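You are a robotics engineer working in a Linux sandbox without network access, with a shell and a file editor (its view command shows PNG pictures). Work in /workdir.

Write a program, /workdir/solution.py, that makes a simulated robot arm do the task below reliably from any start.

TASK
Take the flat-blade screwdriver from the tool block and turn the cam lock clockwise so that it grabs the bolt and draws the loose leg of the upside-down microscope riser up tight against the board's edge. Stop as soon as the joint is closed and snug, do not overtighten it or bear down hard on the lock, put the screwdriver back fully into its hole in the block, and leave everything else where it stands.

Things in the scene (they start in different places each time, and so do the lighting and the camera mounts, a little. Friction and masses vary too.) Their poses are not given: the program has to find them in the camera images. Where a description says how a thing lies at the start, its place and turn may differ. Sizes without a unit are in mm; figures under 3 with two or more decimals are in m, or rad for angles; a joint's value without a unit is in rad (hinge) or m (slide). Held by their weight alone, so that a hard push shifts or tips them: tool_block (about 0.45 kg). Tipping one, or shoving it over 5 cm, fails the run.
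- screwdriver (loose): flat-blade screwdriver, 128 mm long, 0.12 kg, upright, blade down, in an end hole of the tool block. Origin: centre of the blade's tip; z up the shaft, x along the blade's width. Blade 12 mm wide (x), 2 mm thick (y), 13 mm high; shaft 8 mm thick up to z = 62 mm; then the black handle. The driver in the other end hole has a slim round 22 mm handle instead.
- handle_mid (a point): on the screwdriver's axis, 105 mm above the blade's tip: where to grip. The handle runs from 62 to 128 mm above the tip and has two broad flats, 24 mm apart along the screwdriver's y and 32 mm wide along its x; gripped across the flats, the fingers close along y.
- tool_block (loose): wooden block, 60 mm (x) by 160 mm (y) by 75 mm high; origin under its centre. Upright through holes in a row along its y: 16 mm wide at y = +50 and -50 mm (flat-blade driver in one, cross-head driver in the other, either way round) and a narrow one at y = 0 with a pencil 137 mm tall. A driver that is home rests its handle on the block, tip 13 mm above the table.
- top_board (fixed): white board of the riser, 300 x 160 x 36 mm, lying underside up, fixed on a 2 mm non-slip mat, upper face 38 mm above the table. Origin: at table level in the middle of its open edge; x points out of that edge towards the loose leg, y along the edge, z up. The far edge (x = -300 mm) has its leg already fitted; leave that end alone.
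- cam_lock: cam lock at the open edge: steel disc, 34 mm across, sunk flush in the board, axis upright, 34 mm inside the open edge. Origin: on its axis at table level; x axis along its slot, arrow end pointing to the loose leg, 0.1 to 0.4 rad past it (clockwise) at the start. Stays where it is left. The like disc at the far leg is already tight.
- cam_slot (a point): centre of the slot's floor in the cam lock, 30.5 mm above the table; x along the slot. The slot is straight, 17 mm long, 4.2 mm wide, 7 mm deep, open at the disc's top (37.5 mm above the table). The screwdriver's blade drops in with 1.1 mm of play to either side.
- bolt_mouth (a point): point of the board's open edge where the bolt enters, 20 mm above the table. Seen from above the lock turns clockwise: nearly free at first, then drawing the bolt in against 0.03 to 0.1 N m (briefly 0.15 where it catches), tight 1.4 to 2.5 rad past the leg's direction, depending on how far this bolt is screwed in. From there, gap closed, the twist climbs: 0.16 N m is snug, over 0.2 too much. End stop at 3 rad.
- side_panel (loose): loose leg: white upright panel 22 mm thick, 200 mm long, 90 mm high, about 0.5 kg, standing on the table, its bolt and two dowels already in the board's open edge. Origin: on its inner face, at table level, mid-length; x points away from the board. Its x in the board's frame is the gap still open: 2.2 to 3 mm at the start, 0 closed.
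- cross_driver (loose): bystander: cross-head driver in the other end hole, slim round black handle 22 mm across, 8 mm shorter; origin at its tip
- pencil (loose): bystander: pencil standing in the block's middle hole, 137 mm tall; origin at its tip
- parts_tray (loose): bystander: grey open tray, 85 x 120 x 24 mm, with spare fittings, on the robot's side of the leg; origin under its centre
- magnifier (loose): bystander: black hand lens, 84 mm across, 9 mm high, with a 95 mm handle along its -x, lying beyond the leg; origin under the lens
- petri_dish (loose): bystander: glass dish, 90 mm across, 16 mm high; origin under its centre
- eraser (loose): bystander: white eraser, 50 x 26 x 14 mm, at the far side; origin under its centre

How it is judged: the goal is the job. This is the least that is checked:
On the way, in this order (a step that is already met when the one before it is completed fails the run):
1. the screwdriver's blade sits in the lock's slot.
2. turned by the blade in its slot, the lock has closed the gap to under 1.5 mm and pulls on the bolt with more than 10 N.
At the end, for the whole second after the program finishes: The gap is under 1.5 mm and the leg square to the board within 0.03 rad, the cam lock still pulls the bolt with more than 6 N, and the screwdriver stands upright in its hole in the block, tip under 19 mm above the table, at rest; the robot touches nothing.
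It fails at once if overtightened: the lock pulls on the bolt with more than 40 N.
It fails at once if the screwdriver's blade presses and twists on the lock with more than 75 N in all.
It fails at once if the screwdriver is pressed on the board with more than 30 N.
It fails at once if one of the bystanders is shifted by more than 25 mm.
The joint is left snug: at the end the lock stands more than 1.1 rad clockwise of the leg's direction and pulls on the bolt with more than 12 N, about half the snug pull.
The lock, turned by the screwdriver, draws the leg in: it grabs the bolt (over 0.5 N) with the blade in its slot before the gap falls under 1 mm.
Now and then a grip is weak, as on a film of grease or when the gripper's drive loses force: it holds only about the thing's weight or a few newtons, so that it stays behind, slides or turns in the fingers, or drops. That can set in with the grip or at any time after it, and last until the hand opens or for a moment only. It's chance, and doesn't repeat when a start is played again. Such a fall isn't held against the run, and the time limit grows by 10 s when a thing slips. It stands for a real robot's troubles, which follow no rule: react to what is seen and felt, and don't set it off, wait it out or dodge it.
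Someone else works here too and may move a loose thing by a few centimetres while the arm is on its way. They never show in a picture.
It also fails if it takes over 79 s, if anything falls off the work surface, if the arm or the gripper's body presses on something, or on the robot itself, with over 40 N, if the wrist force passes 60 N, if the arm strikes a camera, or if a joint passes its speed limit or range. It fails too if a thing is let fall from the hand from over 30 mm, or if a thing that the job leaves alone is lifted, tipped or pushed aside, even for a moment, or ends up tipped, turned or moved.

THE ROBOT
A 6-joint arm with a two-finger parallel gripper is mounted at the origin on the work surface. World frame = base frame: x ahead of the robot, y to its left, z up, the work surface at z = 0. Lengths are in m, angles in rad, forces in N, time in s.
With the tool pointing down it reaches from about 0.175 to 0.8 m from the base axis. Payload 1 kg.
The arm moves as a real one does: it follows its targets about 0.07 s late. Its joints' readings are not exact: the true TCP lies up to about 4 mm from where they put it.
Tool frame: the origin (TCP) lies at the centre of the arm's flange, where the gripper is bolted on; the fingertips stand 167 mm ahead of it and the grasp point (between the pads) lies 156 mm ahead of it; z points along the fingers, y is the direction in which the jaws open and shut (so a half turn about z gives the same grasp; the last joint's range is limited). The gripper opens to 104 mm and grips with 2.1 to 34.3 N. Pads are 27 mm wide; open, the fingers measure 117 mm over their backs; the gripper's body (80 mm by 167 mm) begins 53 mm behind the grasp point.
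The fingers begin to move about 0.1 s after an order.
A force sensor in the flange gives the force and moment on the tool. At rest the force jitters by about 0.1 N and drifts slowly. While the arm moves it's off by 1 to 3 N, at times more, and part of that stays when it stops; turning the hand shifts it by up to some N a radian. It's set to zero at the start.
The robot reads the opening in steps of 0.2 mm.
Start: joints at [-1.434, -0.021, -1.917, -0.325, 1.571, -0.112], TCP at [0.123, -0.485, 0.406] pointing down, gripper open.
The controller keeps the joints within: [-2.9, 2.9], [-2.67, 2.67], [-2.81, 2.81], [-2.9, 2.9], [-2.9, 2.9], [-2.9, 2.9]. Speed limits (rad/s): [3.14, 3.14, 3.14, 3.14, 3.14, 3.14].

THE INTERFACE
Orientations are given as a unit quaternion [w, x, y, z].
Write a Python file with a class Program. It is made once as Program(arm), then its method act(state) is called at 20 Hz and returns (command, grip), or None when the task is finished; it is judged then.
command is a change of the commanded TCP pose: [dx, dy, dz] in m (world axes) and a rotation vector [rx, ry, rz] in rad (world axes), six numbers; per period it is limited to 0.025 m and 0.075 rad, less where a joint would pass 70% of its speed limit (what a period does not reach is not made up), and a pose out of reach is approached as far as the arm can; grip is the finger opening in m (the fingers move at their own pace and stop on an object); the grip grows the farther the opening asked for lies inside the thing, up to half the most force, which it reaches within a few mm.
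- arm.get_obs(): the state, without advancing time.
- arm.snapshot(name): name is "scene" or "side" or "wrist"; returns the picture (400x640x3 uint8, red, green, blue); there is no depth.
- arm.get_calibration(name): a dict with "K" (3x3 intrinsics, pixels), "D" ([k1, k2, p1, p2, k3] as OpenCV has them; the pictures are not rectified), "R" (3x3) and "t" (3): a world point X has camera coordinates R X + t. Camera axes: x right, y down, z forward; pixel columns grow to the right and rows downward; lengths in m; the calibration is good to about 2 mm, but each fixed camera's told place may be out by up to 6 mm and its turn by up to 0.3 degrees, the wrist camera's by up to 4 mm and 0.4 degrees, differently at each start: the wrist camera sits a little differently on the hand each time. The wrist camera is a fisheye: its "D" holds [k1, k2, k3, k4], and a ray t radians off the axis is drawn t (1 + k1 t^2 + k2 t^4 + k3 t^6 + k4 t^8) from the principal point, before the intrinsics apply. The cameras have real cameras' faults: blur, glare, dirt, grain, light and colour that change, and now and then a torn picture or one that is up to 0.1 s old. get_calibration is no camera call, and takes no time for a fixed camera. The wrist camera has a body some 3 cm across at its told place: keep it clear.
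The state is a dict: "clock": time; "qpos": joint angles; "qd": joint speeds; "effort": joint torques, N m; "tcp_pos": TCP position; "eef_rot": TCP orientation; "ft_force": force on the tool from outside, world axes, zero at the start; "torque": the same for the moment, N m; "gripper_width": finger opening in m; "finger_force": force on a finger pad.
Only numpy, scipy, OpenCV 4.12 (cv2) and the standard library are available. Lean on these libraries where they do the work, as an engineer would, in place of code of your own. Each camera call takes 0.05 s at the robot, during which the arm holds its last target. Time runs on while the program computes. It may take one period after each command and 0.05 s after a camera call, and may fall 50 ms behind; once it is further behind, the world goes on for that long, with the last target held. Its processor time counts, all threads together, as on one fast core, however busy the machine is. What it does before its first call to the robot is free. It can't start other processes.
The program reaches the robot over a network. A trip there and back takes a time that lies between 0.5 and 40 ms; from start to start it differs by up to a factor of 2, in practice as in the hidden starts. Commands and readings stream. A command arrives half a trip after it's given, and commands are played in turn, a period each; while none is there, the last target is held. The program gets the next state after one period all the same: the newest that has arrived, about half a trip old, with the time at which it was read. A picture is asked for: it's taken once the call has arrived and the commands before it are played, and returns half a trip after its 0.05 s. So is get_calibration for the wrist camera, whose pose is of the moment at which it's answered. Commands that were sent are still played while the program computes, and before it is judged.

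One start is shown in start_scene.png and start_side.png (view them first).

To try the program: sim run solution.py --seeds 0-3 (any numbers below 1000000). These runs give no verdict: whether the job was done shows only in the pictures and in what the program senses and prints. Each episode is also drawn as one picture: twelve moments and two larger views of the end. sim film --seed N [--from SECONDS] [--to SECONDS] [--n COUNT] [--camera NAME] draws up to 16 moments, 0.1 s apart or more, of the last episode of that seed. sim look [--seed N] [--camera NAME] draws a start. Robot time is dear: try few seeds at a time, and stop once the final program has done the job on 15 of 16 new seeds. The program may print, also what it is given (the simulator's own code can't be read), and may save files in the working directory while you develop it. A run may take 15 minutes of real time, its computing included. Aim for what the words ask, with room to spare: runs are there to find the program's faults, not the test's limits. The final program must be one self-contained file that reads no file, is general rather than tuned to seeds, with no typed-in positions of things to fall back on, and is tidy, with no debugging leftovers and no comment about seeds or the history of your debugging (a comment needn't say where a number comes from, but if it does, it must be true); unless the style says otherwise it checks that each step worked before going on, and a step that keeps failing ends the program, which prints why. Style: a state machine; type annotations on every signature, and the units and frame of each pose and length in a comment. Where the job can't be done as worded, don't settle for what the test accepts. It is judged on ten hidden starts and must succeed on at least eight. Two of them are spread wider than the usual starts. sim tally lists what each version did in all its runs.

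View /workdir/start_scene.png

View /workdir/start_side.png

```bash
cd /workdir; ls -la; sim --help; sim run --help; sim look --help; sim film --help; nproc; python3 -c "import numpy,scipy,cv2,sys;print(sys.version,numpy.__version__,scipy.__version__,cv2.__version__)"; python3 -c "import matplotlib"
```

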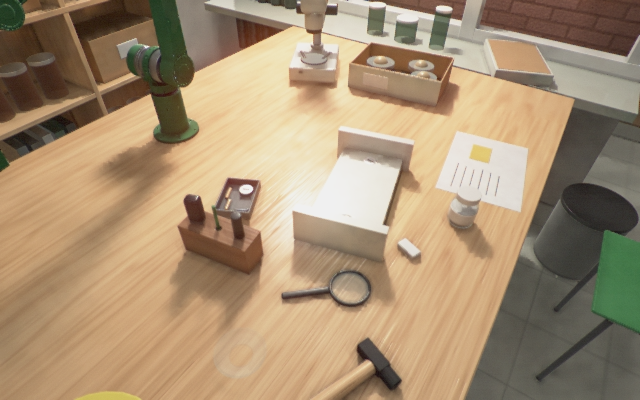

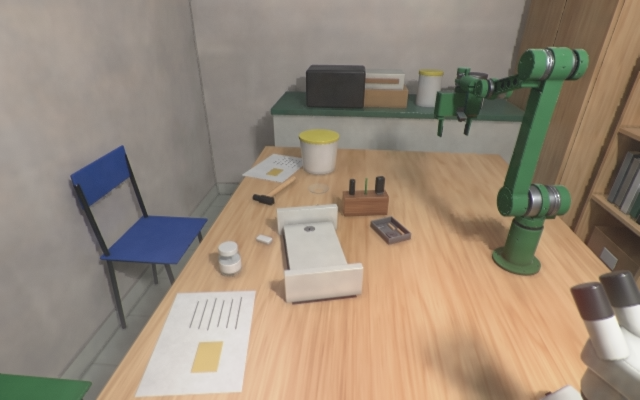

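```text
total 636
drwxr-xr-x  3 agent agent   4096 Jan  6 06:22 .
drwxr-xr-x 23 root  root    4096 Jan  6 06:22 ..
drwxr-xr-x  2 agent agent   4096 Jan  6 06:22 pics
-rw-r--r--  1 agent agent 354969 Jan  1  1970 start_scene.png
-rw-r--r--  1 agent agent 281880 Jan  1  1970 start_side.png
usage: sim [-h] {run,look,film,tally} ...

positional arguments:
  {run,look,film,tally}

options:
  -h, --help            show this help message and exit
usage: sim run [-h] [--seeds SEEDS] [--film] program

positional arguments:
  program

options:
  -h, --help     show this help message and exit
  --seeds SEEDS
  --film
usage: sim look [-h] [--seed SEED] [--camera CAMERA]

options:
  -h, --help       show this help message and exit
  --seed SEED
  --camera CAMERA
usage: sim film [-h] [--seed SEED] [--from START] [--to STOP] [--n N]
                [--camera CAMERA]

options:
  -h, --help       show this help message and exit
  --seed SEED
  --from START
  --to STOP
  --n N
  --camera CAMERA
4
3.13.15 (main, Aug  5 2026, 12:25:43) [GCC 15.3.0] 2.3.5 1.16.1 4.12.0
Traceback (most recent call last):
  File "<string>", line 1, in <module>
    import matplotlib
ModuleNotFoundError: No module named 'matplotlib'
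```

```bash
cd /workdir; for s in 0 1 2 3 4 5; do sim look --seed $s; done; sim look --seed 0 --camera wrist; ls pics; sim tally
```

```text
picture: /workdir/pics/look_1.png
picture: /workdir/pics/look_2.png
picture: /workdir/pics/look_3.png
picture: /workdir/pics/look_4.png
picture: /workdir/pics/look_5.png
picture: /workdir/pics/look_6.png
picture: /workdir/pics/look_7.png
look_1.png
look_2.png
look_3.png
look_4.png
look_5.png
look_6.png
look_7.png
no runs yet
```

```bash
cd /workdir; python3 -c "
import cv2,numpy as np
im=[cv2.imread(f'pics/look_{i}.png') for i in range(1,8)]
print([i.shape for i in im])
cv2.imwrite('m.png',np.vstack([np.hstack(im[0:2]),np.hstack(im[2:4]),np.hstack(im[4:6])]))"
```

View /workdir/m.png

View /workdir/pics/look_7.png

```text
[(400, 640, 3), (400, 640, 3), (400, 640, 3), (400, 640, 3), (400, 640, 3), (400, 640, 3), (400, 640, 3)]
```

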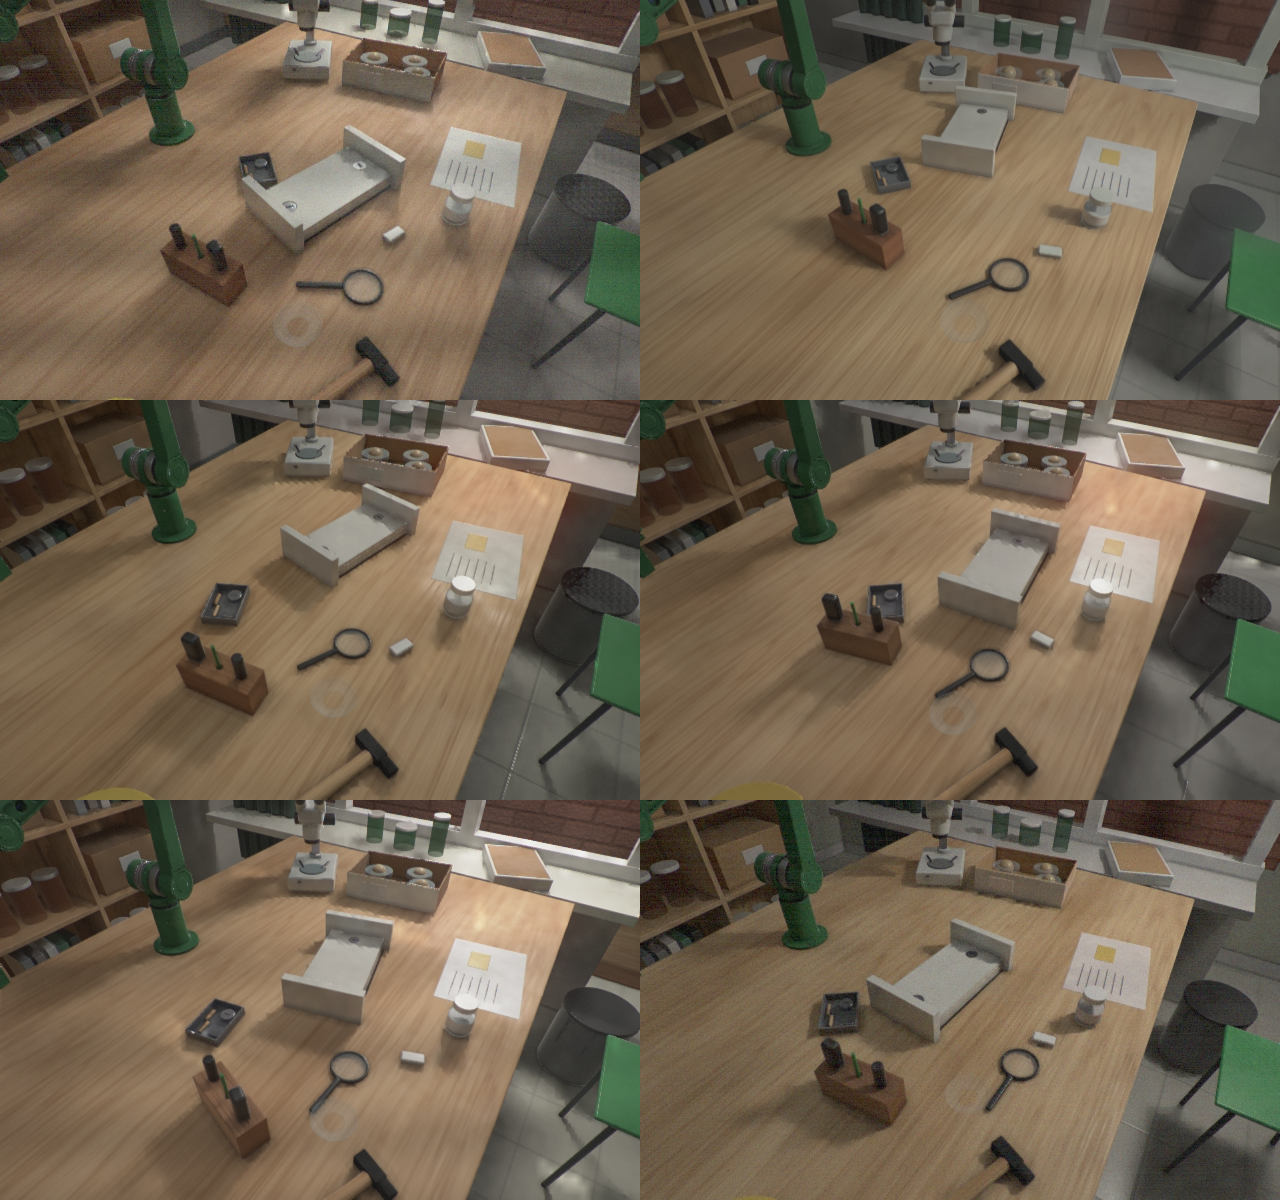

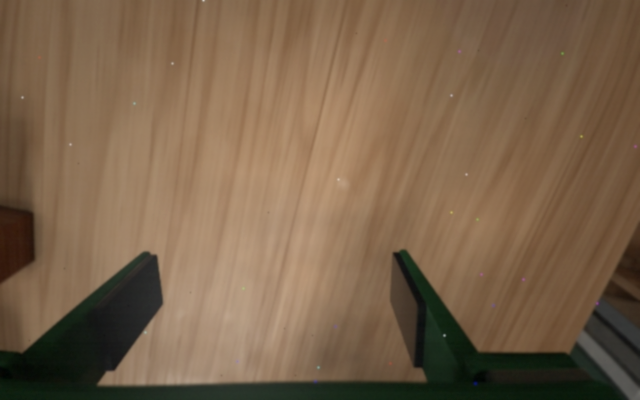

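```bash
cd /workdir; mkdir -p d; cat > p0.py <<'E'
import numpy as np, pickle, time
from scipy.spatial.transform import Rotation as Rot
np.set_printoptions(precision=4,suppress=True)
class Program:
    def __init__(s,arm):
        s.arm=arm
    def act(s,st):
        print(st)
        o={}
        for n in ['scene','side','wrist']:
            c=s.arm.get_calibration(n); im=s.arm.snapshot(n); o[n]=(c,im)
            R=np.array(c['R']);t=np.array(c['t'])
            print(n,c,'pos',-R.T@t)
        q=st['eef_rot'];Rt=Rot.from_quat(q,scalar_first=True).as_matrix()
        print(Rt); print('cam in tool',Rt.T@(-R.T@t-st['tcp_pos']),Rt.T@R.T)
        pickle.dump(o,open('d/p0.pkl','wb'))
        return None
E
time sim run p0.py --seeds 0; ls d pics
```

```text
seed 0: ran (1.52 s)
  peaks (forces smoothed over 0.04 s; joint_speed as a share of its limit): {'wrist_N': 0.01, 'joint_speed': 0.0}
  printed:
    {'clock': 0.0, 'qpos': array([-1.4338, -0.0206, -1.9165, -0.3201,  1.5724, -0.1119]), 'qd': array([ 0.0005, -0.0004, -0.0006, -0.0006, -0.0009, -0.0001]), 'effort': array([  0.045 , -10.3875,  10.1446,  -1.9021,  -0.0138,   0.0221]), 'tcp_pos': array([ 0.1231, -0.4844,  0.4048]), 'eef_rot': array([-0.0023,  0.7894, -0.6139, -0.0013]), 'ft_force': array([0., 0., 0.]), 'torque': array([-0.0001, -0.0009,  0.0006]), 'finger_force': 0.0, 'gripper_width': 0.103796}
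    scene {'K': array([[385.9278,   0.    , 319.6722],
           [  0.    , 385.7611, 204.1333],
           [  0.    ,   0.    ,   1.    ]]), 'D': array([-0.0074, -0.0532, -0.0006,  0.    ,  0.0362]), 'R': array([[ 0.8449,  0.5349,  0.0008],
           [ 0.374 , -0.5898, -0.7157],
           [-0.3823,  0.605 , -0.6984]]), 't': array([-0.4494, -0.2098,  1.1799])} pos [ 0.9093 -0.5973  0.6742]
    side {'K': array([[363.125 ,   0.    , 321.375 ],
           [  0.    , 362.15  , 206.9083],
           [  0.    ,   0.    ,   1.    ]]), 'D': array([-0.0518,  0.0537,  0.0002,  0.0013, -0.0175]), 'R': array([[-0.9951, -0.0974,  0.0177],
           [-0.0613,  0.4662, -0.8825],
           [ 0.0777, -0.8793, -0.4699]]), 't': array([0.5881, 0.1653, 1.0533])} pos [0.5135 0.9064 0.6305]
    wrist {'K': array([[352.8333,   0.    , 319.5   ],
           [  0.    , 353.7222, 199.5   ],
           [  0.    ,   0.    ,   1.    ]]), 'D': array([ 0.37  ,  1.0895, -2.0858,  0.9109]), 'R': array([[-0.9691, -0.2466, -0.0032],
           [-0.2361,  0.9238,  0.3013],
           [-0.0713,  0.2928, -0.9535]]), 't': array([-0.0208,  0.4368,  0.5421])} pos [ 0.1216 -0.5674  0.3853]
    [[ 0.2463 -0.9692  0.0009]
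     [-0.9692 -0.2463  0.0053]
     [-0.0049 -0.0022 -1.    ]]
    cam in tool [0.0801 0.0219 0.0191] [[ 0.0003 -0.955  -0.2966]
     [ 1.      0.0006 -0.0009]
     [ 0.0011 -0.2966  0.955 ]]
1 run
d:
p0.pkl

pics:
look_1.png
look_2.png
look_3.png
look_4.png
look_5.png
look_6.png
look_7.png

real	0m12.776s
user	0m0.060s
sys	0m0.012s
```

```bash
cd /workdir; cat > p0.py <<'E'
import numpy as np, pickle, time, glob, os
class Program:
    def __init__(s,arm):
        s.arm=arm
    def act(s,st):
        o={}
        for n in ['scene','side','wrist']:
            c=s.arm.get_calibration(n); im=[s.arm.snapshot(n) for _ in range(2)]; o[n]=(c,im)
        k=f"{o['scene'][0]['K'][0,0]:.3f}"
        print(k, [np.round(-o[n][0]['R'].T@o[n][0]['t'],3) for n in o], o['wrist'][0]['K'][0,0], o['wrist'][0]['D'])
        pickle.dump(o,open(f'd/f_{k}.pkl','wb'))
        return None
E
time sim run p0.py --seeds 0-11 | grep -v -e peaks -e printed; ls d
```

```text
seed 0: ran (1.72 s)
    385.928 [array([ 0.909, -0.597,  0.674]), array([0.514, 0.906, 0.63 ]), array([ 0.122, -0.567,  0.385])] 352.83333333333337 [ 0.36997  1.08953 -2.08584  0.91086]
seed 1: ran (1.68 s)
    385.928 [array([ 0.912, -0.619,  0.636]), array([0.513, 0.921, 0.645]), array([ 0.122, -0.567,  0.385])] 352.83333333333337 [ 0.36997  1.08953 -2.08584  0.91086]
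seed 2: ran (1.72 s)
    385.928 [array([ 0.929, -0.591,  0.66 ]), array([0.509, 0.925, 0.667]), array([ 0.122, -0.567,  0.385])] 352.83333333333337 [ 0.36997  1.08953 -2.08584  0.91086]
seed 3: ran (1.74 s)
    385.928 [array([ 0.928, -0.607,  0.661]), array([0.493, 0.93 , 0.631]), array([ 0.122, -0.567,  0.385])] 352.83333333333337 [ 0.36997  1.08953 -2.08584  0.91086]
seed 4: ran (1.68 s)
    385.928 [array([ 0.925, -0.581,  0.661]), array([0.529, 0.894, 0.659]), array([ 0.122, -0.567,  0.385])] 352.83333333333337 [ 0.36997  1.08953 -2.08584  0.91086]
seed 5: ran (1.69 s)
    385.928 [array([ 0.916, -0.609,  0.66 ]), array([0.496, 0.917, 0.65 ]), array([ 0.122, -0.567,  0.385])] 352.83333333333337 [ 0.36997  1.08953 -2.08584  0.91086]
seed 6: ran (1.68 s)
    385.928 [array([ 0.911, -0.603,  0.667]), array([0.514, 0.907, 0.644]), array([ 0.122, -0.567,  0.385])] 352.83333333333337 [ 0.36997  1.08953 -2.08584  0.91086]
seed 7: ran (1.72 s)
    385.928 [array([ 0.904, -0.614,  0.635]), array([0.495, 0.902, 0.651]), array([ 0.122, -0.567,  0.385])] 352.83333333333337 [ 0.36997  1.08953 -2.08584  0.91086]
seed 8: ran (1.68 s)
    385.928 [array([ 0.943, -0.598,  0.635]), array([0.528, 0.908, 0.669]), array([ 0.122, -0.567,  0.385])] 352.83333333333337 [ 0.36997  1.08953 -2.08584  0.91086]
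seed 9: ran (1.72 s)
    385.928 [array([ 0.917, -0.59 ,  0.647]), array([0.527, 0.923, 0.653]), array([ 0.122, -0.567,  0.385])] 352.83333333333337 [ 0.36997  1.08953 -2.08584  0.91086]
seed 10: ran (1.72 s)
    385.928 [array([ 0.912, -0.592,  0.658]), array([0.531, 0.925, 0.669]), array([ 0.122, -0.567,  0.385])] 352.83333333333337 [ 0.36997  1.08953 -2.08584  0.91086]
seed 11: ran (1.72 s)
    385.928 [array([ 0.904, -0.581,  0.659]), array([0.52 , 0.904, 0.673]), array([ 0.122, -0.567,  0.385])] 352.83333333333337 [ 0.36997  1.08953 -2.08584  0.91086]
12 run
f_385.928.pkl
p0.pkl

real	0m56.997s
user	0m0.034s
sys	0m0.044s
```

```bash
cd /workdir; rm d/f_*; cat > p1.py <<'E'
import numpy as np, pickle, time, glob, os
from scipy.spatial.transform import Rotation as Rot
np.set_printoptions(precision=4,suppress=True,linewidth=200)
def down(y): return Rot.from_euler('z',y)*Rot.from_euler('x',np.pi)
class Program:
    def __init__(s,arm):
        s.arm=arm; s.g=s.run(); s.log=[]; s.shots=[]
    def act(s,st):
        s.st=st; s.log.append(st)
        return next(s.g,None)
    def move(s,p,yaw,T):
        p0=s.p.copy();R0=s.R; rv=(down(yaw)*R0.inv()).as_rotvec(); n=int(T*20)
        for i in range(1,n+1):
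            u=i/n;u=u*u*(3-2*u); pn=p0+u*(np.array(p)-p0); Rn=Rot.from_rotvec(u*rv)*R0
            c=np.r_[pn-s.p,(Rn*s.R.inv()).as_rotvec()]; s.p=pn;s.R=Rn
            yield c,0.06
        for i in range(8): yield np.zeros(6),0.06
        print(s.st['clock'],s.st['tcp_pos']-s.p,(Rot.from_quat(s.st['eef_rot'],scalar_first=True)*s.R.inv()).as_rotvec(),s.st['qpos'],s.st['ft_force'],s.st['torque'])
    def snap(s,n):
        im=s.arm.snapshot(n); s.shots.append((n,s.arm.get_calibration(n),im,s.st))
    def run(s):
        s.p=s.st['tcp_pos'].copy(); s.R=Rot.from_quat(s.st['eef_rot'],scalar_first=True)
        for n in ['scene','side','scene','side']: s.snap(n)
        yield from s.move([0.42,-0.28,0.40],-0.5,1.5); s.snap('wrist')
        yield from s.move([0.48,0.0,0.36],1.0,1.8); s.snap('wrist')
        pickle.dump((s.shots,s.log),open(f'd/a_{time.time():.2f}.pkl','wb'))
E
time sim run p1.py --seeds 0-7; ls d
```

```text
seed 0: ran (5.84 s)
  peaks (forces smoothed over 0.04 s; joint_speed as a share of its limit): {'wrist_N': 1.12, 'joint_speed': 0.25}
  printed:
    2.1583 [0.0001 0.0002 0.0009] [-0.004  -0.0033  0.001 ] [-0.6982 -0.002  -1.9144 -0.3467  1.5699 -0.1992] [-7.3679 -1.1228 -0.7208] [-0.0376  0.2445  0.0433]
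    4.45 [-0.0001  0.0001  0.0008] [ 0.0032 -0.0045  0.0014] [-0.1167 -0.025  -2.0565 -0.4648  1.5745 -1.1181] [ -9.3068 -13.5864  -0.3509] [-0.4289  0.32    0.1547]
seed 1: ran (5.82 s)
  peaks (forces smoothed over 0.04 s; joint_speed as a share of its limit): {'wrist_N': 1.12, 'joint_speed': 0.25}
  printed:
    2.15 [0.0001 0.0002 0.0009] [-0.004  -0.0034  0.001 ] [-0.6983 -0.002  -1.9144 -0.3468  1.5699 -0.1992] [ 1.9204  4.5529 -0.0943] [ 0.0262 -0.0105  0.0698]
    4.4333 [-0.0001  0.0001  0.0009] [ 0.0032 -0.0045  0.0014] [-0.1166 -0.0251 -2.0565 -0.4648  1.5745 -1.1181] [-2.6387 10.7989 -0.2506] [0.0757 0.0142 0.1627]
seed 2: ran (5.83 s)
  peaks (forces smoothed over 0.04 s; joint_speed as a share of its limit): {'wrist_N': 1.12, 'joint_speed': 0.25}
  printed:
    2.1583 [0.0001 0.0002 0.0009] [-0.004  -0.0034  0.001 ] [-0.6982 -0.002  -1.9144 -0.3467  1.5699 -0.1992] [ 0.0249  1.372  -0.1168] [ 0.0164 -0.0093 -0.0113]
    4.4417 [-0.0001  0.0001  0.0009] [ 0.0032 -0.0045  0.0014] [-0.1167 -0.0251 -2.0566 -0.4648  1.5745 -1.1181] [-2.3235  2.4758  0.2008] [-0.0058 -0.0225  0.0005]
seed 3: ran (5.86 s)
  peaks (forces smoothed over 0.04 s; joint_speed as a share of its limit): {'wrist_N': 1.12, 'joint_speed': 0.25}
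  printed:
    2.1667 [0.0001 0.0002 0.0009] [-0.004  -0.0034  0.001 ] [-0.6982 -0.002  -1.9144 -0.3467  1.5699 -0.1992] [-1.6094  0.0811 -0.708 ] [ 0.0135  0.0166 -0.0008]
    4.4583 [-0.0001  0.0001  0.0009] [ 0.0032 -0.0045  0.0014] [-0.1167 -0.0251 -2.0565 -0.4648  1.5745 -1.1181] [-3.7808 -1.8803 -0.197 ] [0.0074 0.0464 0.002 ]
seed 4: ran (5.81 s)
  peaks (forces smoothed over 0.04 s; joint_speed as a share of its limit): {'wrist_N': 1.12, 'joint_speed': 0.25}
  printed:
    2.15 [0.0001 0.0002 0.0009] [-0.004  -0.0034  0.001 ] [-0.6983 -0.002  -1.9144 -0.3468  1.5699 -0.1992] [ 2.7694 -1.2551 -0.0018] [-0.0462 -0.0957  0.021 ]
    4.425 [-0.0001  0.0001  0.0009] [ 0.0032 -0.0045  0.0014] [-0.1167 -0.025  -2.0565 -0.4648  1.5745 -1.1181] [8.1811 1.2198 0.2771] [ 0.0655 -0.2487  0.0793]
seed 5: ran (5.82 s)
  peaks (forces smoothed over 0.04 s; joint_speed as a share of its limit): {'wrist_N': 1.12, 'joint_speed': 0.25}
  printed:
    2.1417 [0.0001 0.0002 0.0009] [-0.004  -0.0033  0.001 ] [-0.6982 -0.002  -1.9144 -0.3467  1.5699 -0.1992] [-2.4194 -1.7976 -0.2144] [-0.134   0.1252  0.1081]
    4.425 [-0.0001  0.      0.0009] [ 0.0032 -0.0045  0.0014] [-0.1167 -0.025  -2.0566 -0.4648  1.5745 -1.118 ] [ 0.0106 -7.1496  0.0197] [-0.413   0.0416  0.2813]
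seed 6: ran (5.82 s)
  peaks (forces smoothed over 0.04 s; joint_speed as a share of its limit): {'wrist_N': 1.12, 'joint_speed': 0.25}
  printed:
    2.15 [0.0001 0.0002 0.0009] [-0.004  -0.0034  0.001 ] [-0.6983 -0.002  -1.9144 -0.3468  1.5699 -0.1992] [-4.7056  0.2476 -0.3193] [ 0.0207  0.1203 -0.0666]
    4.4333 [-0.0001  0.      0.0009] [ 0.0032 -0.0045  0.0014] [-0.1167 -0.025  -2.0565 -0.4648  1.5745 -1.1181] [-7.0964 -6.9359  0.1854] [-0.1761  0.2093 -0.3155]
seed 7: ran (5.84 s)
  peaks (forces smoothed over 0.04 s; joint_speed as a share of its limit): {'wrist_N': 1.12, 'joint_speed': 0.25}
  printed:
    2.1583 [0.0001 0.0002 0.0009] [-0.004  -0.0033  0.001 ] [-0.6982 -0.002  -1.9144 -0.3467  1.5699 -0.1992] [-2.0317  1.9512 -0.5224] [0.0577 0.0456 0.0333]
    4.45 [-0.0001  0.      0.0009] [ 0.0032 -0.0045  0.0014] [-0.1167 -0.025  -2.0565 -0.4648  1.5745 -1.1181] [-5.9835 -0.8635 -0.1443] [0.0174 0.1419 0.0848]
seed 0 drawn, picture: /workdir/pics/film_21_0.png
seed 1 drawn, picture: /workdir/pics/film_21_1.png
seed 2 drawn, picture: /workdir/pics/film_21_2.png
seed 3 drawn, picture: /workdir/pics/film_21_3.png
seed 4 drawn, picture: /workdir/pics/film_21_4.png
seed 5 drawn, picture: /workdir/pics/film_21_5.png
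seed 6 drawn, picture: /workdir/pics/film_21_6.png
seed 7 drawn, picture: /workdir/pics/film_21_7.png
8 run
a_1799216858.03.pkl
a_1799216858.56.pkl
a_1799216859.14.pkl
a_1799216861.31.pkl
a_1799216889.40.pkl
a_1799216889.60.pkl
a_1799216891.83.pkl
a_1799216893.32.pkl
p0.pkl

real	1m29.074s
user	0m0.085s
sys	0m0.016s
```

```bash
cd /workdir; cat > plot.py <<'E'
import numpy as np, cv2
COL=[(200,0,0),(0,150,0),(0,0,220),(0,160,200),(180,0,180),(150,150,0),(0,0,0),(120,120,120)]
def panel(series,title,w=640,h=240,ylim=None):
    im=np.full((h,w,3),255,np.uint8)
    xs=np.concatenate([s[0] for s in series]);ys=np.concatenate([s[1] for s in series])
    x0,x1=xs.min(),xs.max();y0,y1=ylim or (ys.min(),ys.max()+1e-9)
    f=lambda x,y:np.c_[50+(np.asarray(x)-x0)/(x1-x0)*(w-60),h-20-(np.asarray(y)-y0)/(y1-y0)*(h-40)]
    def ticks(a,b):
        st=10**np.floor(np.log10((b-a)/4)); st*= 5 if (b-a)/st>20 else 2 if (b-a)/st>10 else 1
        return np.arange(np.ceil(a/st)*st,b,st)
    for y in ticks(y0,y1):
        p=f([x0,x1],[y,y]).astype(int);cv2.line(im,tuple(p[0]),tuple(p[1]),(225,)*3);cv2.putText(im,f'{round(y,6):.3g}',(2,p[0,1]+3),0,.35,(0,0,0))
    for x in ticks(x0,x1):
        p=f([x,x],[y0,y1]).astype(int);cv2.line(im,tuple(p[0]),tuple(p[1]),(225,)*3);cv2.putText(im,f'{round(x,6):.3g}',(p[0,0]-8,h-5),0,.35,(0,0,0))
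    for i,s in enumerate(series): cv2.polylines(im,[(f(*s)*16).astype(np.int32)],False,COL[i%8],1,cv2.LINE_AA,4)
    cv2.putText(im,title,(60,13),0,.45,(0,0,0));return im
def grid(ims,n):
    ims=list(ims)
    while len(ims)%n: ims.append(np.zeros_like(ims[0]))
    return np.vstack([np.hstack(ims[i:i+n]) for i in range(0,len(ims),n)])
E
python3 -c "
import pickle,glob,numpy as np,cv2
from plot import *
D=[pickle.load(open(f,'rb')) for f in sorted(glob.glob('d/a_*'))]
g=lambda L,k:np.array([s[k] for s in L])
P=[]
for k,i in [('torque',2),('torque',0),('ft_force',0),('ft_force',2),('effort',5),('qpos',5),('qpos',3),('tcp_pos',2)]:
  P.append(panel([(g(L,'clock'),g(L,k)[:,i]) for _,L in D],k+str(i)))
cv2.imwrite('m.png',grid(P,2))
cv2.imwrite('m2.png',grid([S[j][2][...,::-1] for S,_ in D[:4] for j in (4,5)],2))
cv2.imwrite('m3.png',grid([S[j][2][...,::-1] for S,_ in D[4:] for j in (4,5)],2))
"
```

View /workdir/m.png

View /workdir/m2.png

View /workdir/m3.png

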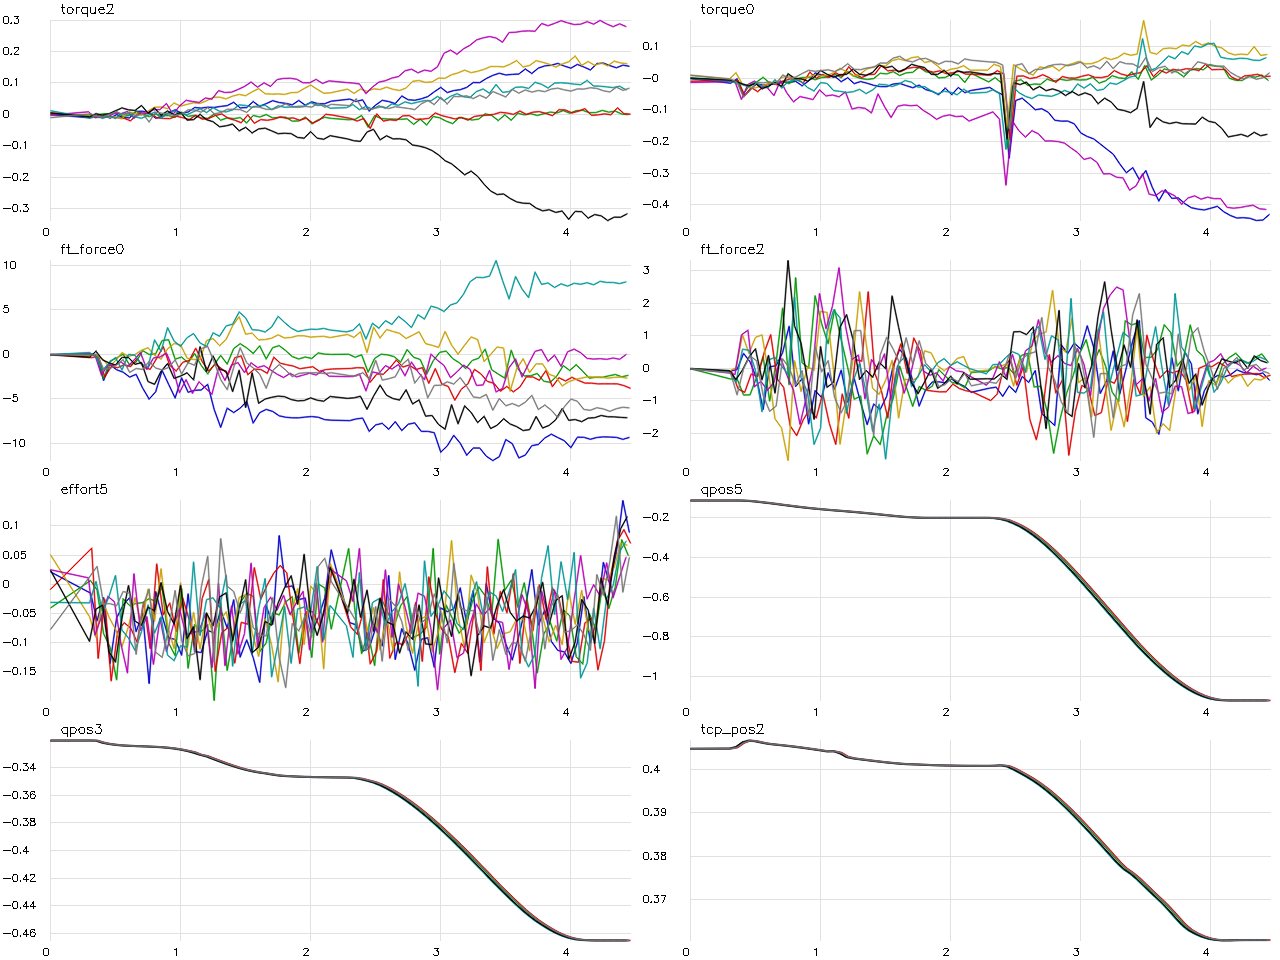

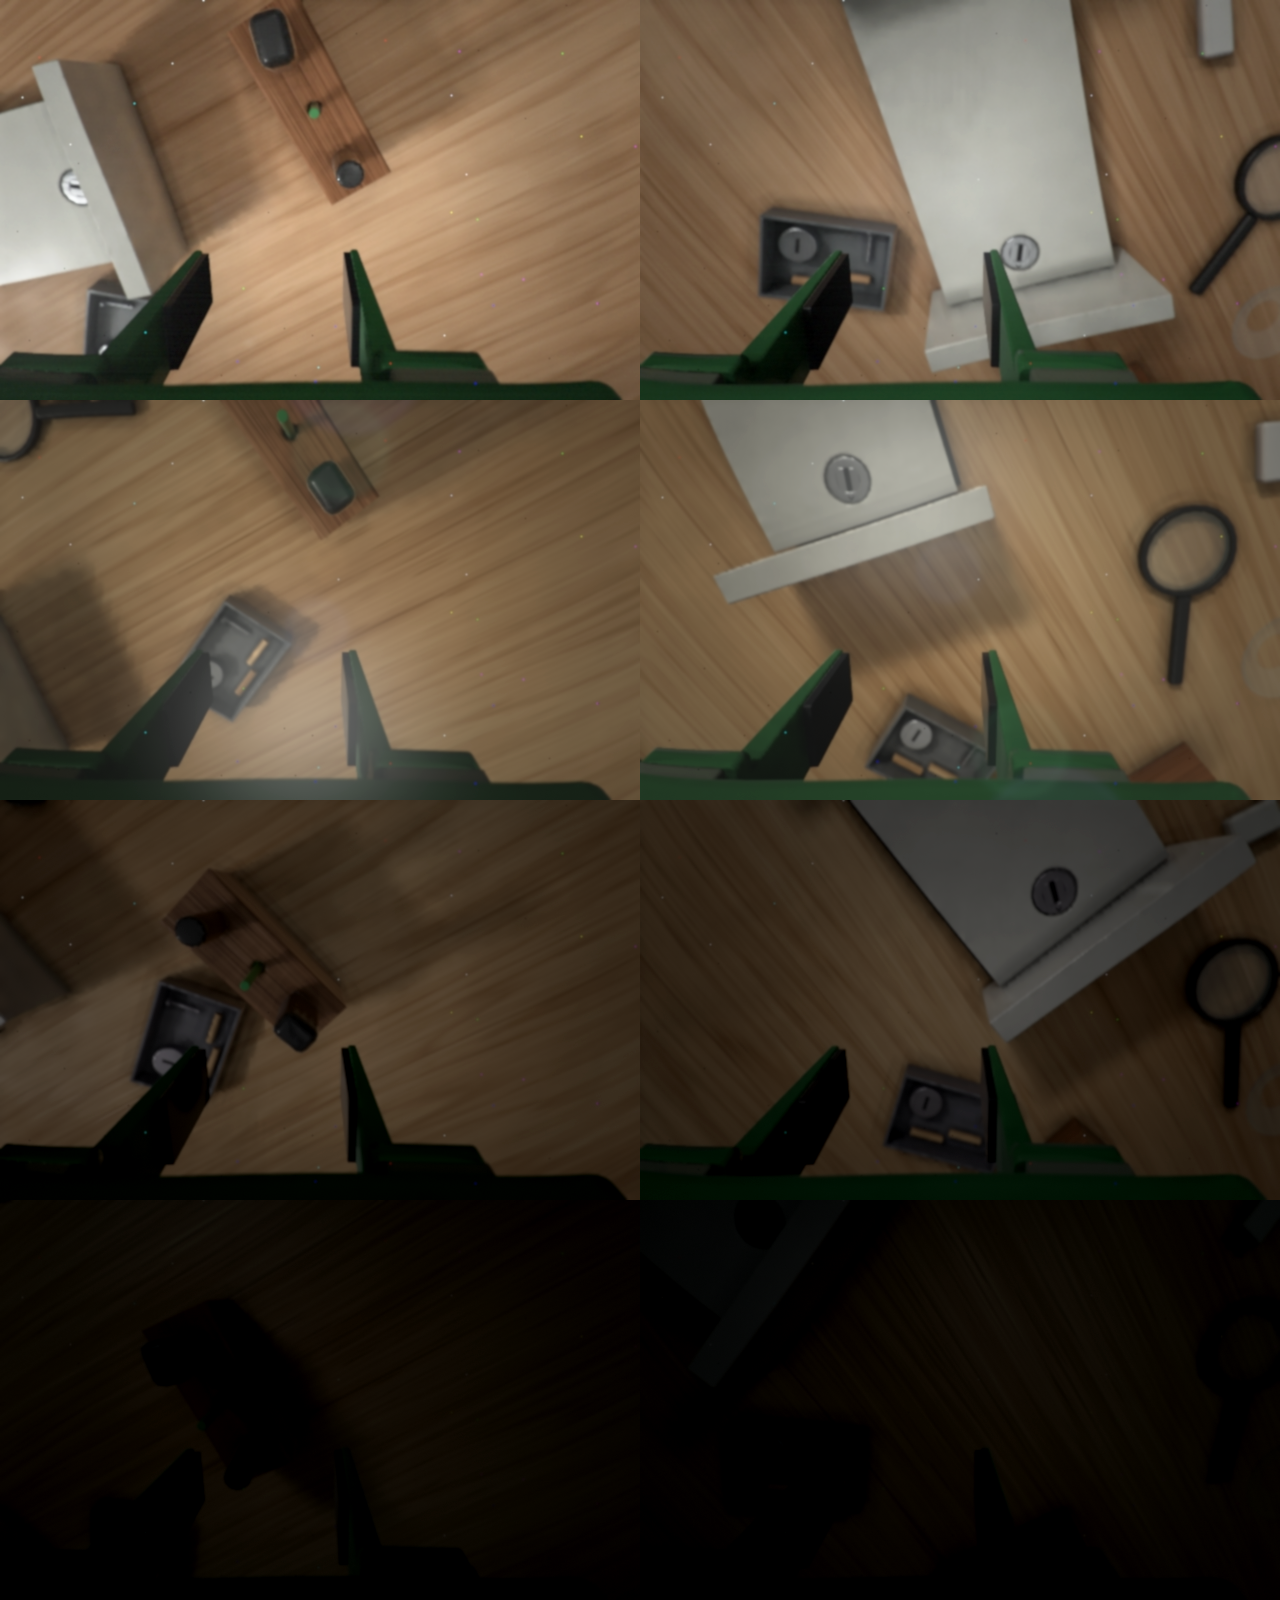

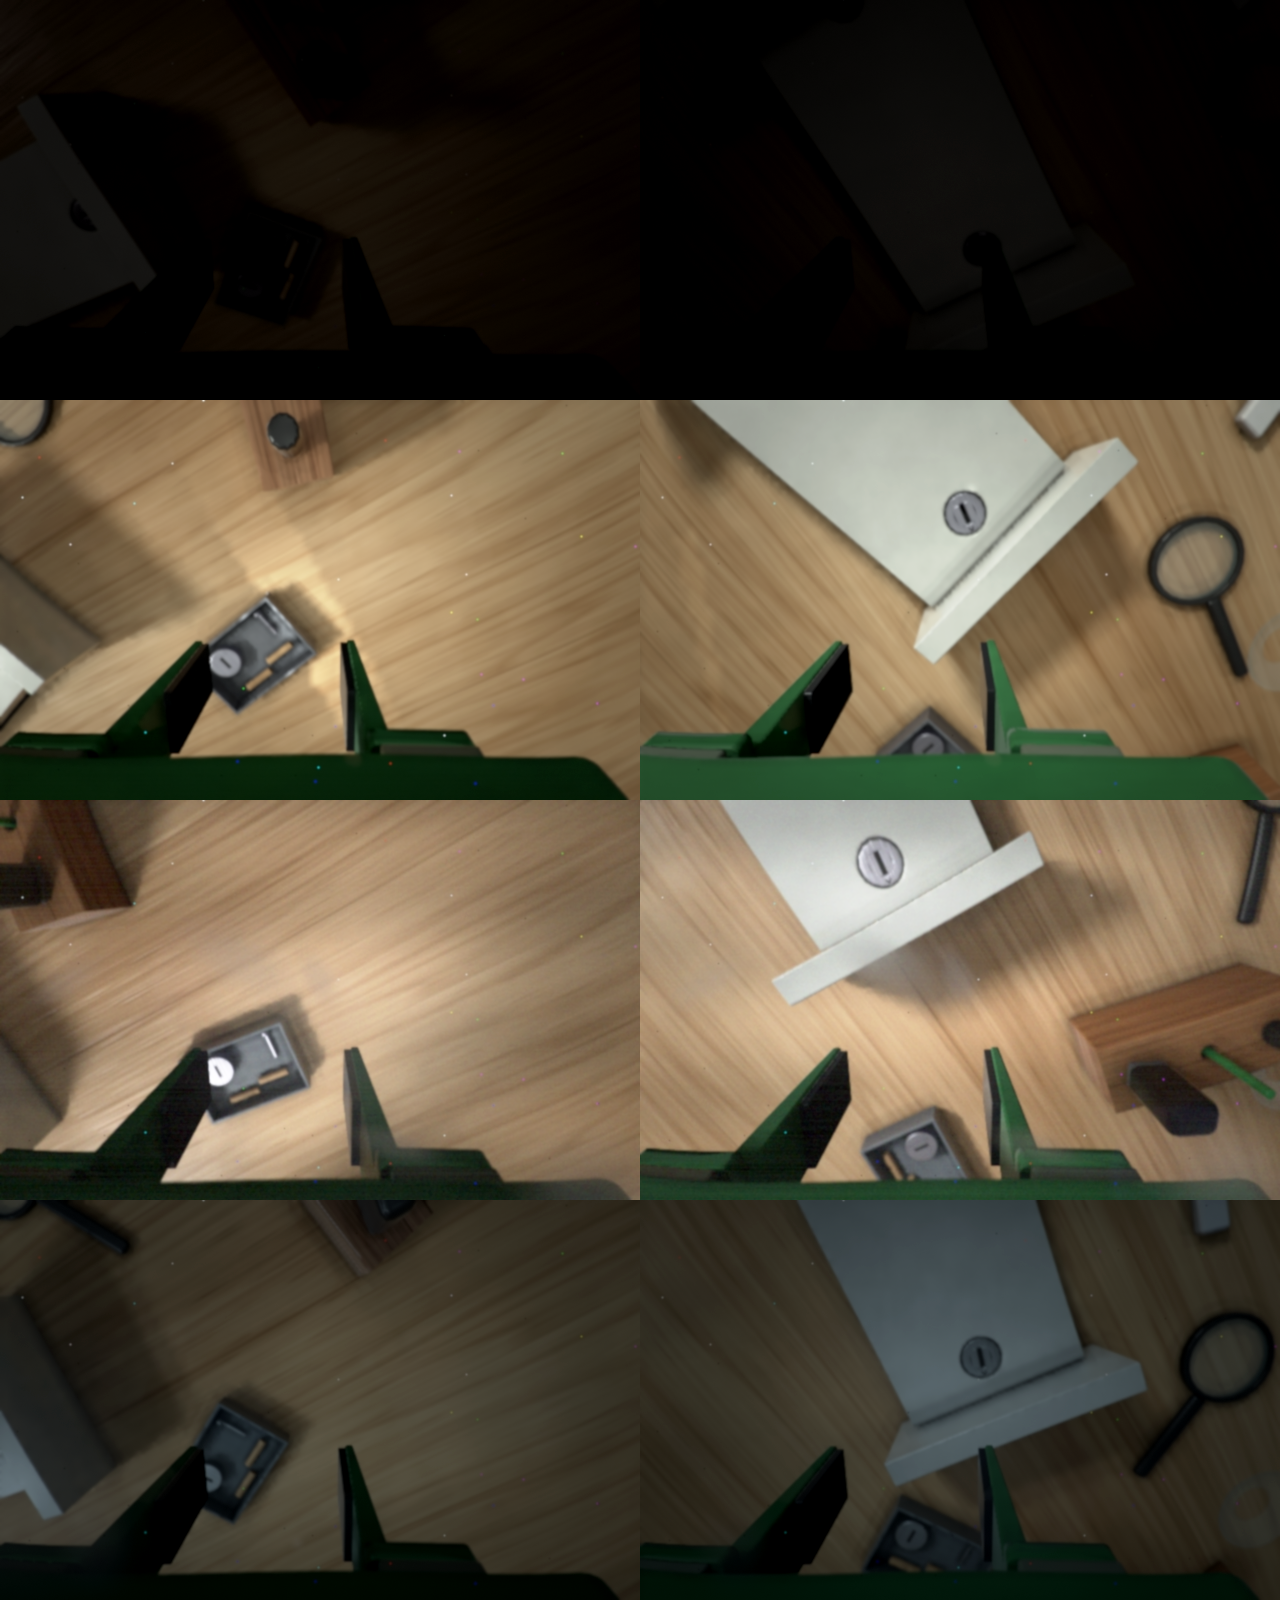

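```bash
cd /workdir; python3 -c "
import pickle,glob,numpy as np,cv2
from plot import *
D=[pickle.load(open(f,'rb')) for f in sorted(glob.glob('d/a_*'))]
for S,_ in D: print([round(s[2].mean(),1) for s in S],[np.percentile(s[2],99) for s in S[4:]])
b=lambda im:np.clip(255*(im[...,::-1]/np.percentile(im,99.5))**.6,0,255).astype(np.uint8)
cv2.imwrite('m2.png',grid([x for S,_ in D[3:5] for x in (S[0][2][...,::-1],S[1][2][...,::-1],b(S[4][2]),b(S[5][2]))],2))
"
```

View /workdir/m2.png

View /workdir/pics/film_21_4.png

```text
[np.float64(101.9), np.float64(149.9), np.float64(102.2), np.float64(149.9), np.float64(111.3), np.float64(101.2)] [np.float64(211.0), np.float64(190.0)]
[np.float64(96.6), np.float64(147.7), np.float64(95.2), np.float64(147.6), np.float64(88.5), np.float64(95.1)] [np.float64(162.0), np.float64(173.0)]
[np.float64(98.0), np.float64(141.3), np.float64(99.8), np.float64(141.3), np.float64(38.9), np.float64(36.1)] [np.float64(84.0), np.float64(77.0)]
[np.float64(95.6), np.float64(134.8), np.float64(95.4), np.float64(133.2), np.float64(4.9), np.float64(3.6)] [np.float64(18.0), np.float64(16.0)]
[np.float64(92.8), np.float64(192.2), np.float64(92.9), np.float64(192.3), np.float64(5.3), np.float64(2.9)] [np.float64(24.0), np.float64(15.0)]
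[np.float64(107.3), np.float64(129.5), np.float64(106.2), np.float64(128.4), np.float64(103.3), np.float64(114.0)] [np.float64(213.0), np.float64(216.0)]
[np.float64(96.1), np.float64(156.4), np.float64(96.4), np.float64(157.7), np.float64(114.3), np.float64(125.9)] [np.float64(220.0), np.float64(226.0)]
[np.float64(87.9), np.float64(176.9), np.float64(87.9), np.float64(177.0), np.float64(43.1), np.float64(44.1)] [np.float64(87.0), np.float64(98.0)]
```

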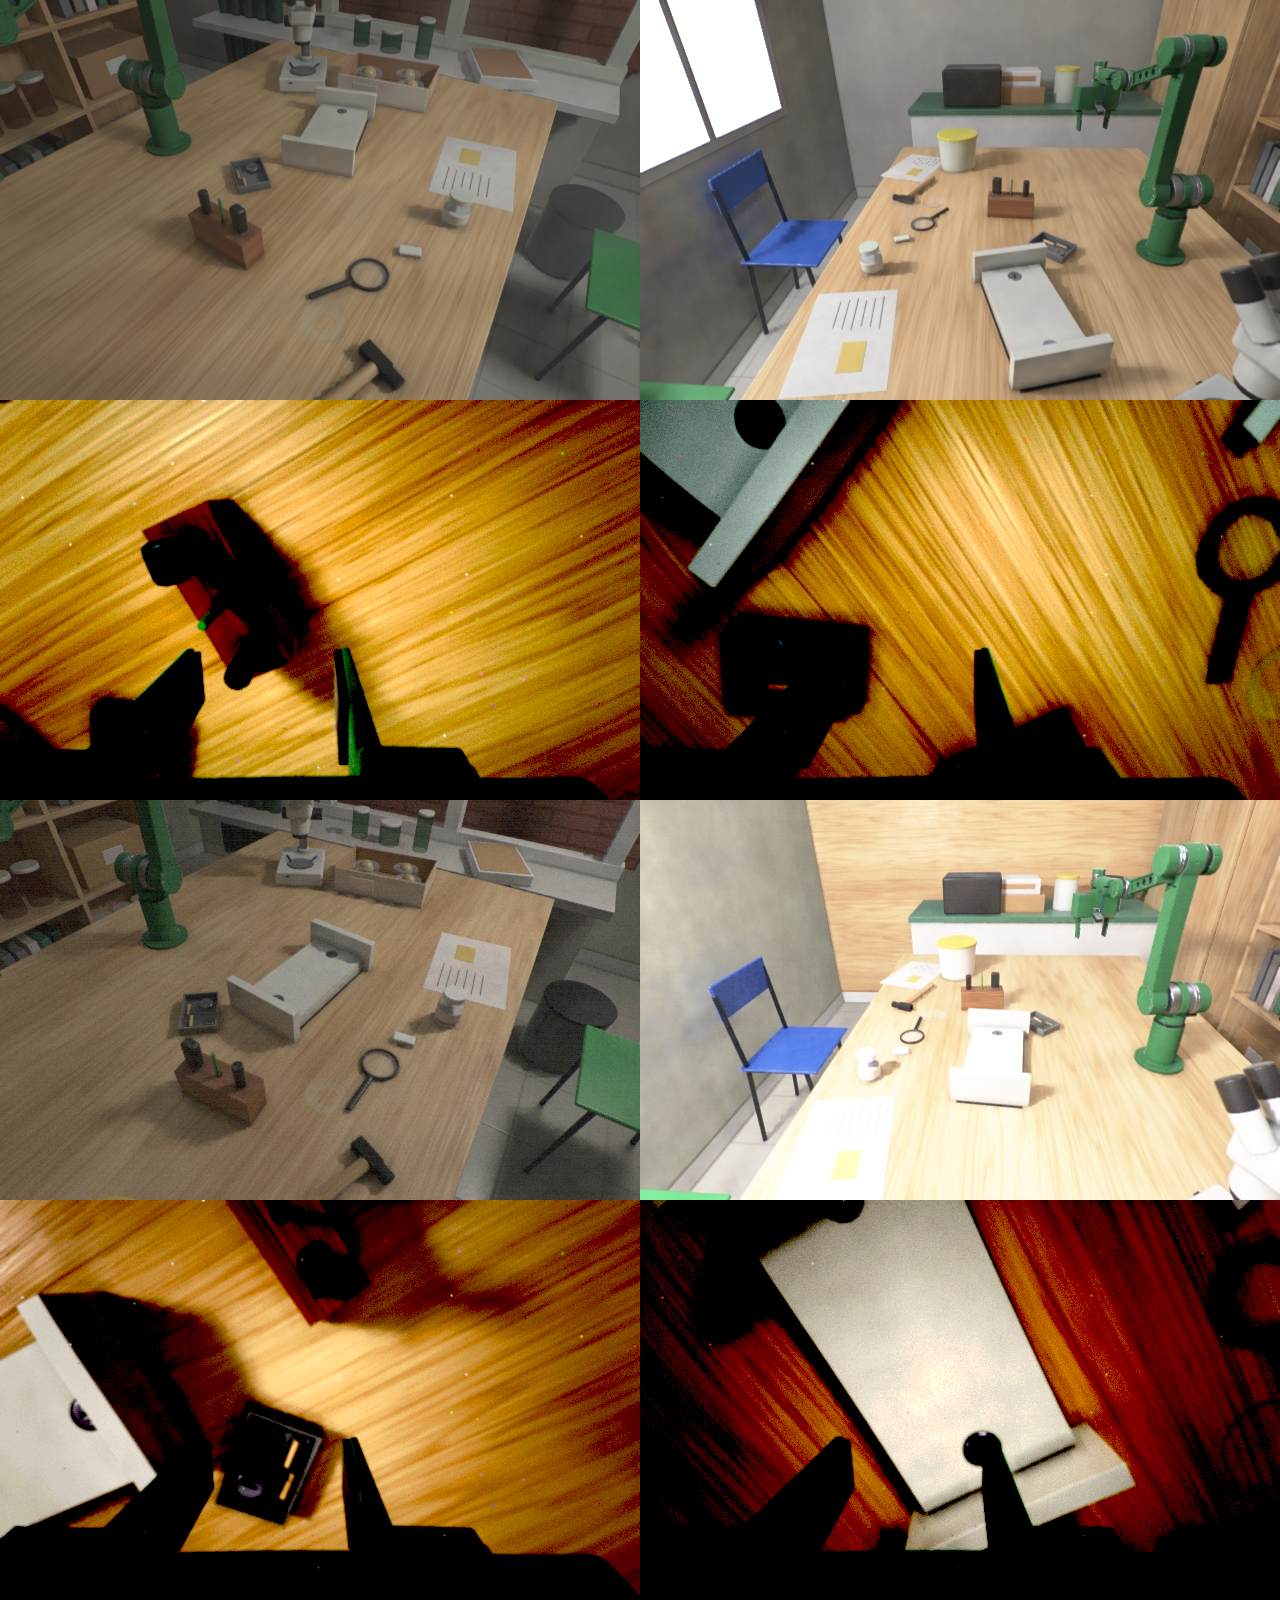

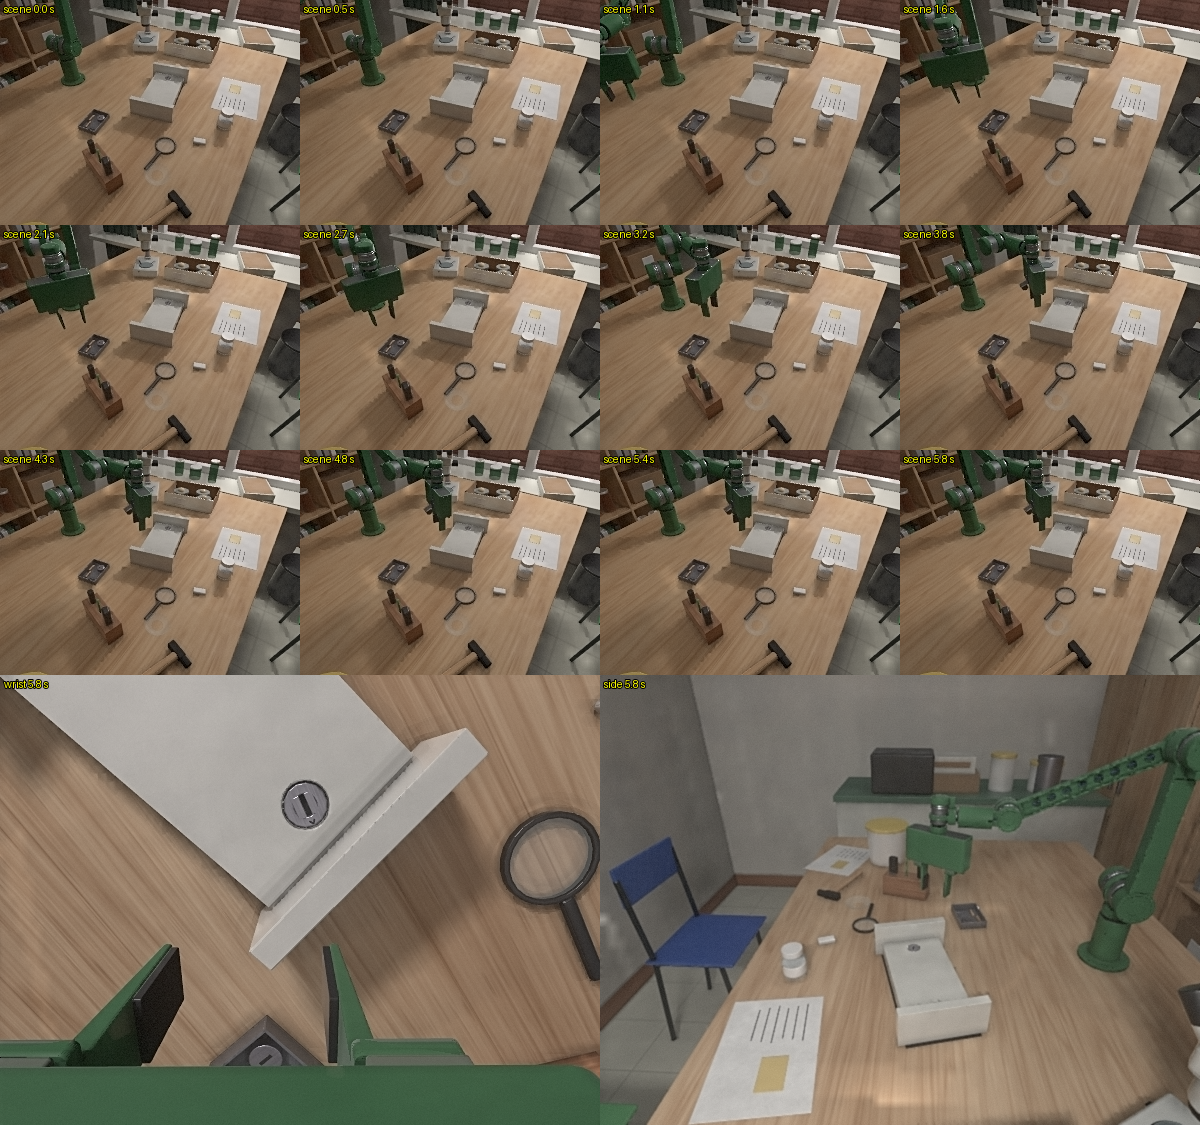

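```bash
cd /workdir; python3 - <<'E'
s=open('p1.py').read()
i=s.index("        for n in ['scene','side','scene'")
s=s[:i]+'''        s.snap('wrist')
        yield from s.move([0.42,-0.28,0.40],-0.5,1.5); s.snap('wrist')
        yield from s.move([0.46,0.06,0.30],1.3,1.8)
        for i in range(12): s.snap('wrist')
        for i in range(8):
            for j in range(14): yield np.zeros(6),0.06
            s.snap('wrist')
        print([(round(x[3]['clock'],1),round(float(x[2].mean()),1)) for x in s.shots])
        pickle.dump((s.shots,s.log),open(f'd/b_{time.time():.2f}.pkl','wb'))
'''
open('p2.py','w').write(s)
E
sim run p2.py --seeds 1,5
```

```text
seed 1: ran (12.65 s)
  peaks (forces smoothed over 0.04 s; joint_speed as a share of its limit): {'wrist_N': 1.24, 'joint_speed': 0.29}
  printed:
    1.975 [0.0001 0.0002 0.0009] [-0.004  -0.0034  0.001 ] [-0.6983 -0.002  -1.9144 -0.3468  1.5699 -0.1992] [2.1971 4.3405 0.1455] [ 0.0168 -0.0285  0.0615]
    4.25 [-0.0001 -0.0001  0.0009] [ 0.0044 -0.0035  0.0012] [ 0.0087  0.0348 -2.1913 -0.6588  1.5752 -1.2925] [-4.4788 10.5879  0.1608] [0.0974 0.0276 0.1628]
    [(0.0, 2.9), (2.0, 4.7), (4.2, 3.7), (4.2, 3.7), (4.2, 3.6), (4.2, 3.7), (4.2, 3.7), (4.2, 3.7), (4.2, 3.7), (4.2, 3.7), (4.2, 3.7), (4.2, 3.7), (4.2, 3.7), (4.2, 3.7), (5.8, 3.7), (6.6, 3.6), (7.4, 3.7), (8.2, 3.7), (8.9, 3.4), (9.7, 4.2), (10.5, 3.9), (11.3, 3.5)]
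seed 5: ran (12.7 s)
  peaks (forces smoothed over 0.04 s; joint_speed as a share of its limit): {'wrist_N': 1.24, 'joint_speed': 0.28}
  printed:
    1.9667 [0.0001 0.0002 0.0009] [-0.004  -0.0033  0.001 ] [-0.6982 -0.002  -1.9144 -0.3467  1.5699 -0.1992] [-2.0699 -2.179   0.2033] [-0.1097  0.1186  0.0965]
    4.2417 [-0.0001 -0.0001  0.0009] [ 0.0044 -0.0035  0.0012] [ 0.0087  0.0348 -2.1913 -0.6588  1.5752 -1.2925] [ 0.4882 -7.3943  0.2346] [-0.4333 -0.0102  0.2891]
    [(0.0, 2.8), (2.0, 5.2), (4.2, 2.7), (4.2, 2.8), (4.2, 2.6), (4.2, 2.8), (4.2, 3.0), (4.2, 2.9), (4.2, 2.8), (4.2, 2.8), (4.2, 3.1), (4.2, 2.8), (4.2, 3.4), (4.2, 2.8), (5.9, 2.8), (6.6, 2.9), (7.4, 2.8), (8.2, 2.9), (9.0, 2.9), (9.8, 2.5), (10.5, 3.0), (11.3, 2.8)]
seed 1 drawn, picture: /workdir/pics/film_23_1.png
seed 5 drawn, picture: /workdir/pics/film_23_5.png
2 run
```

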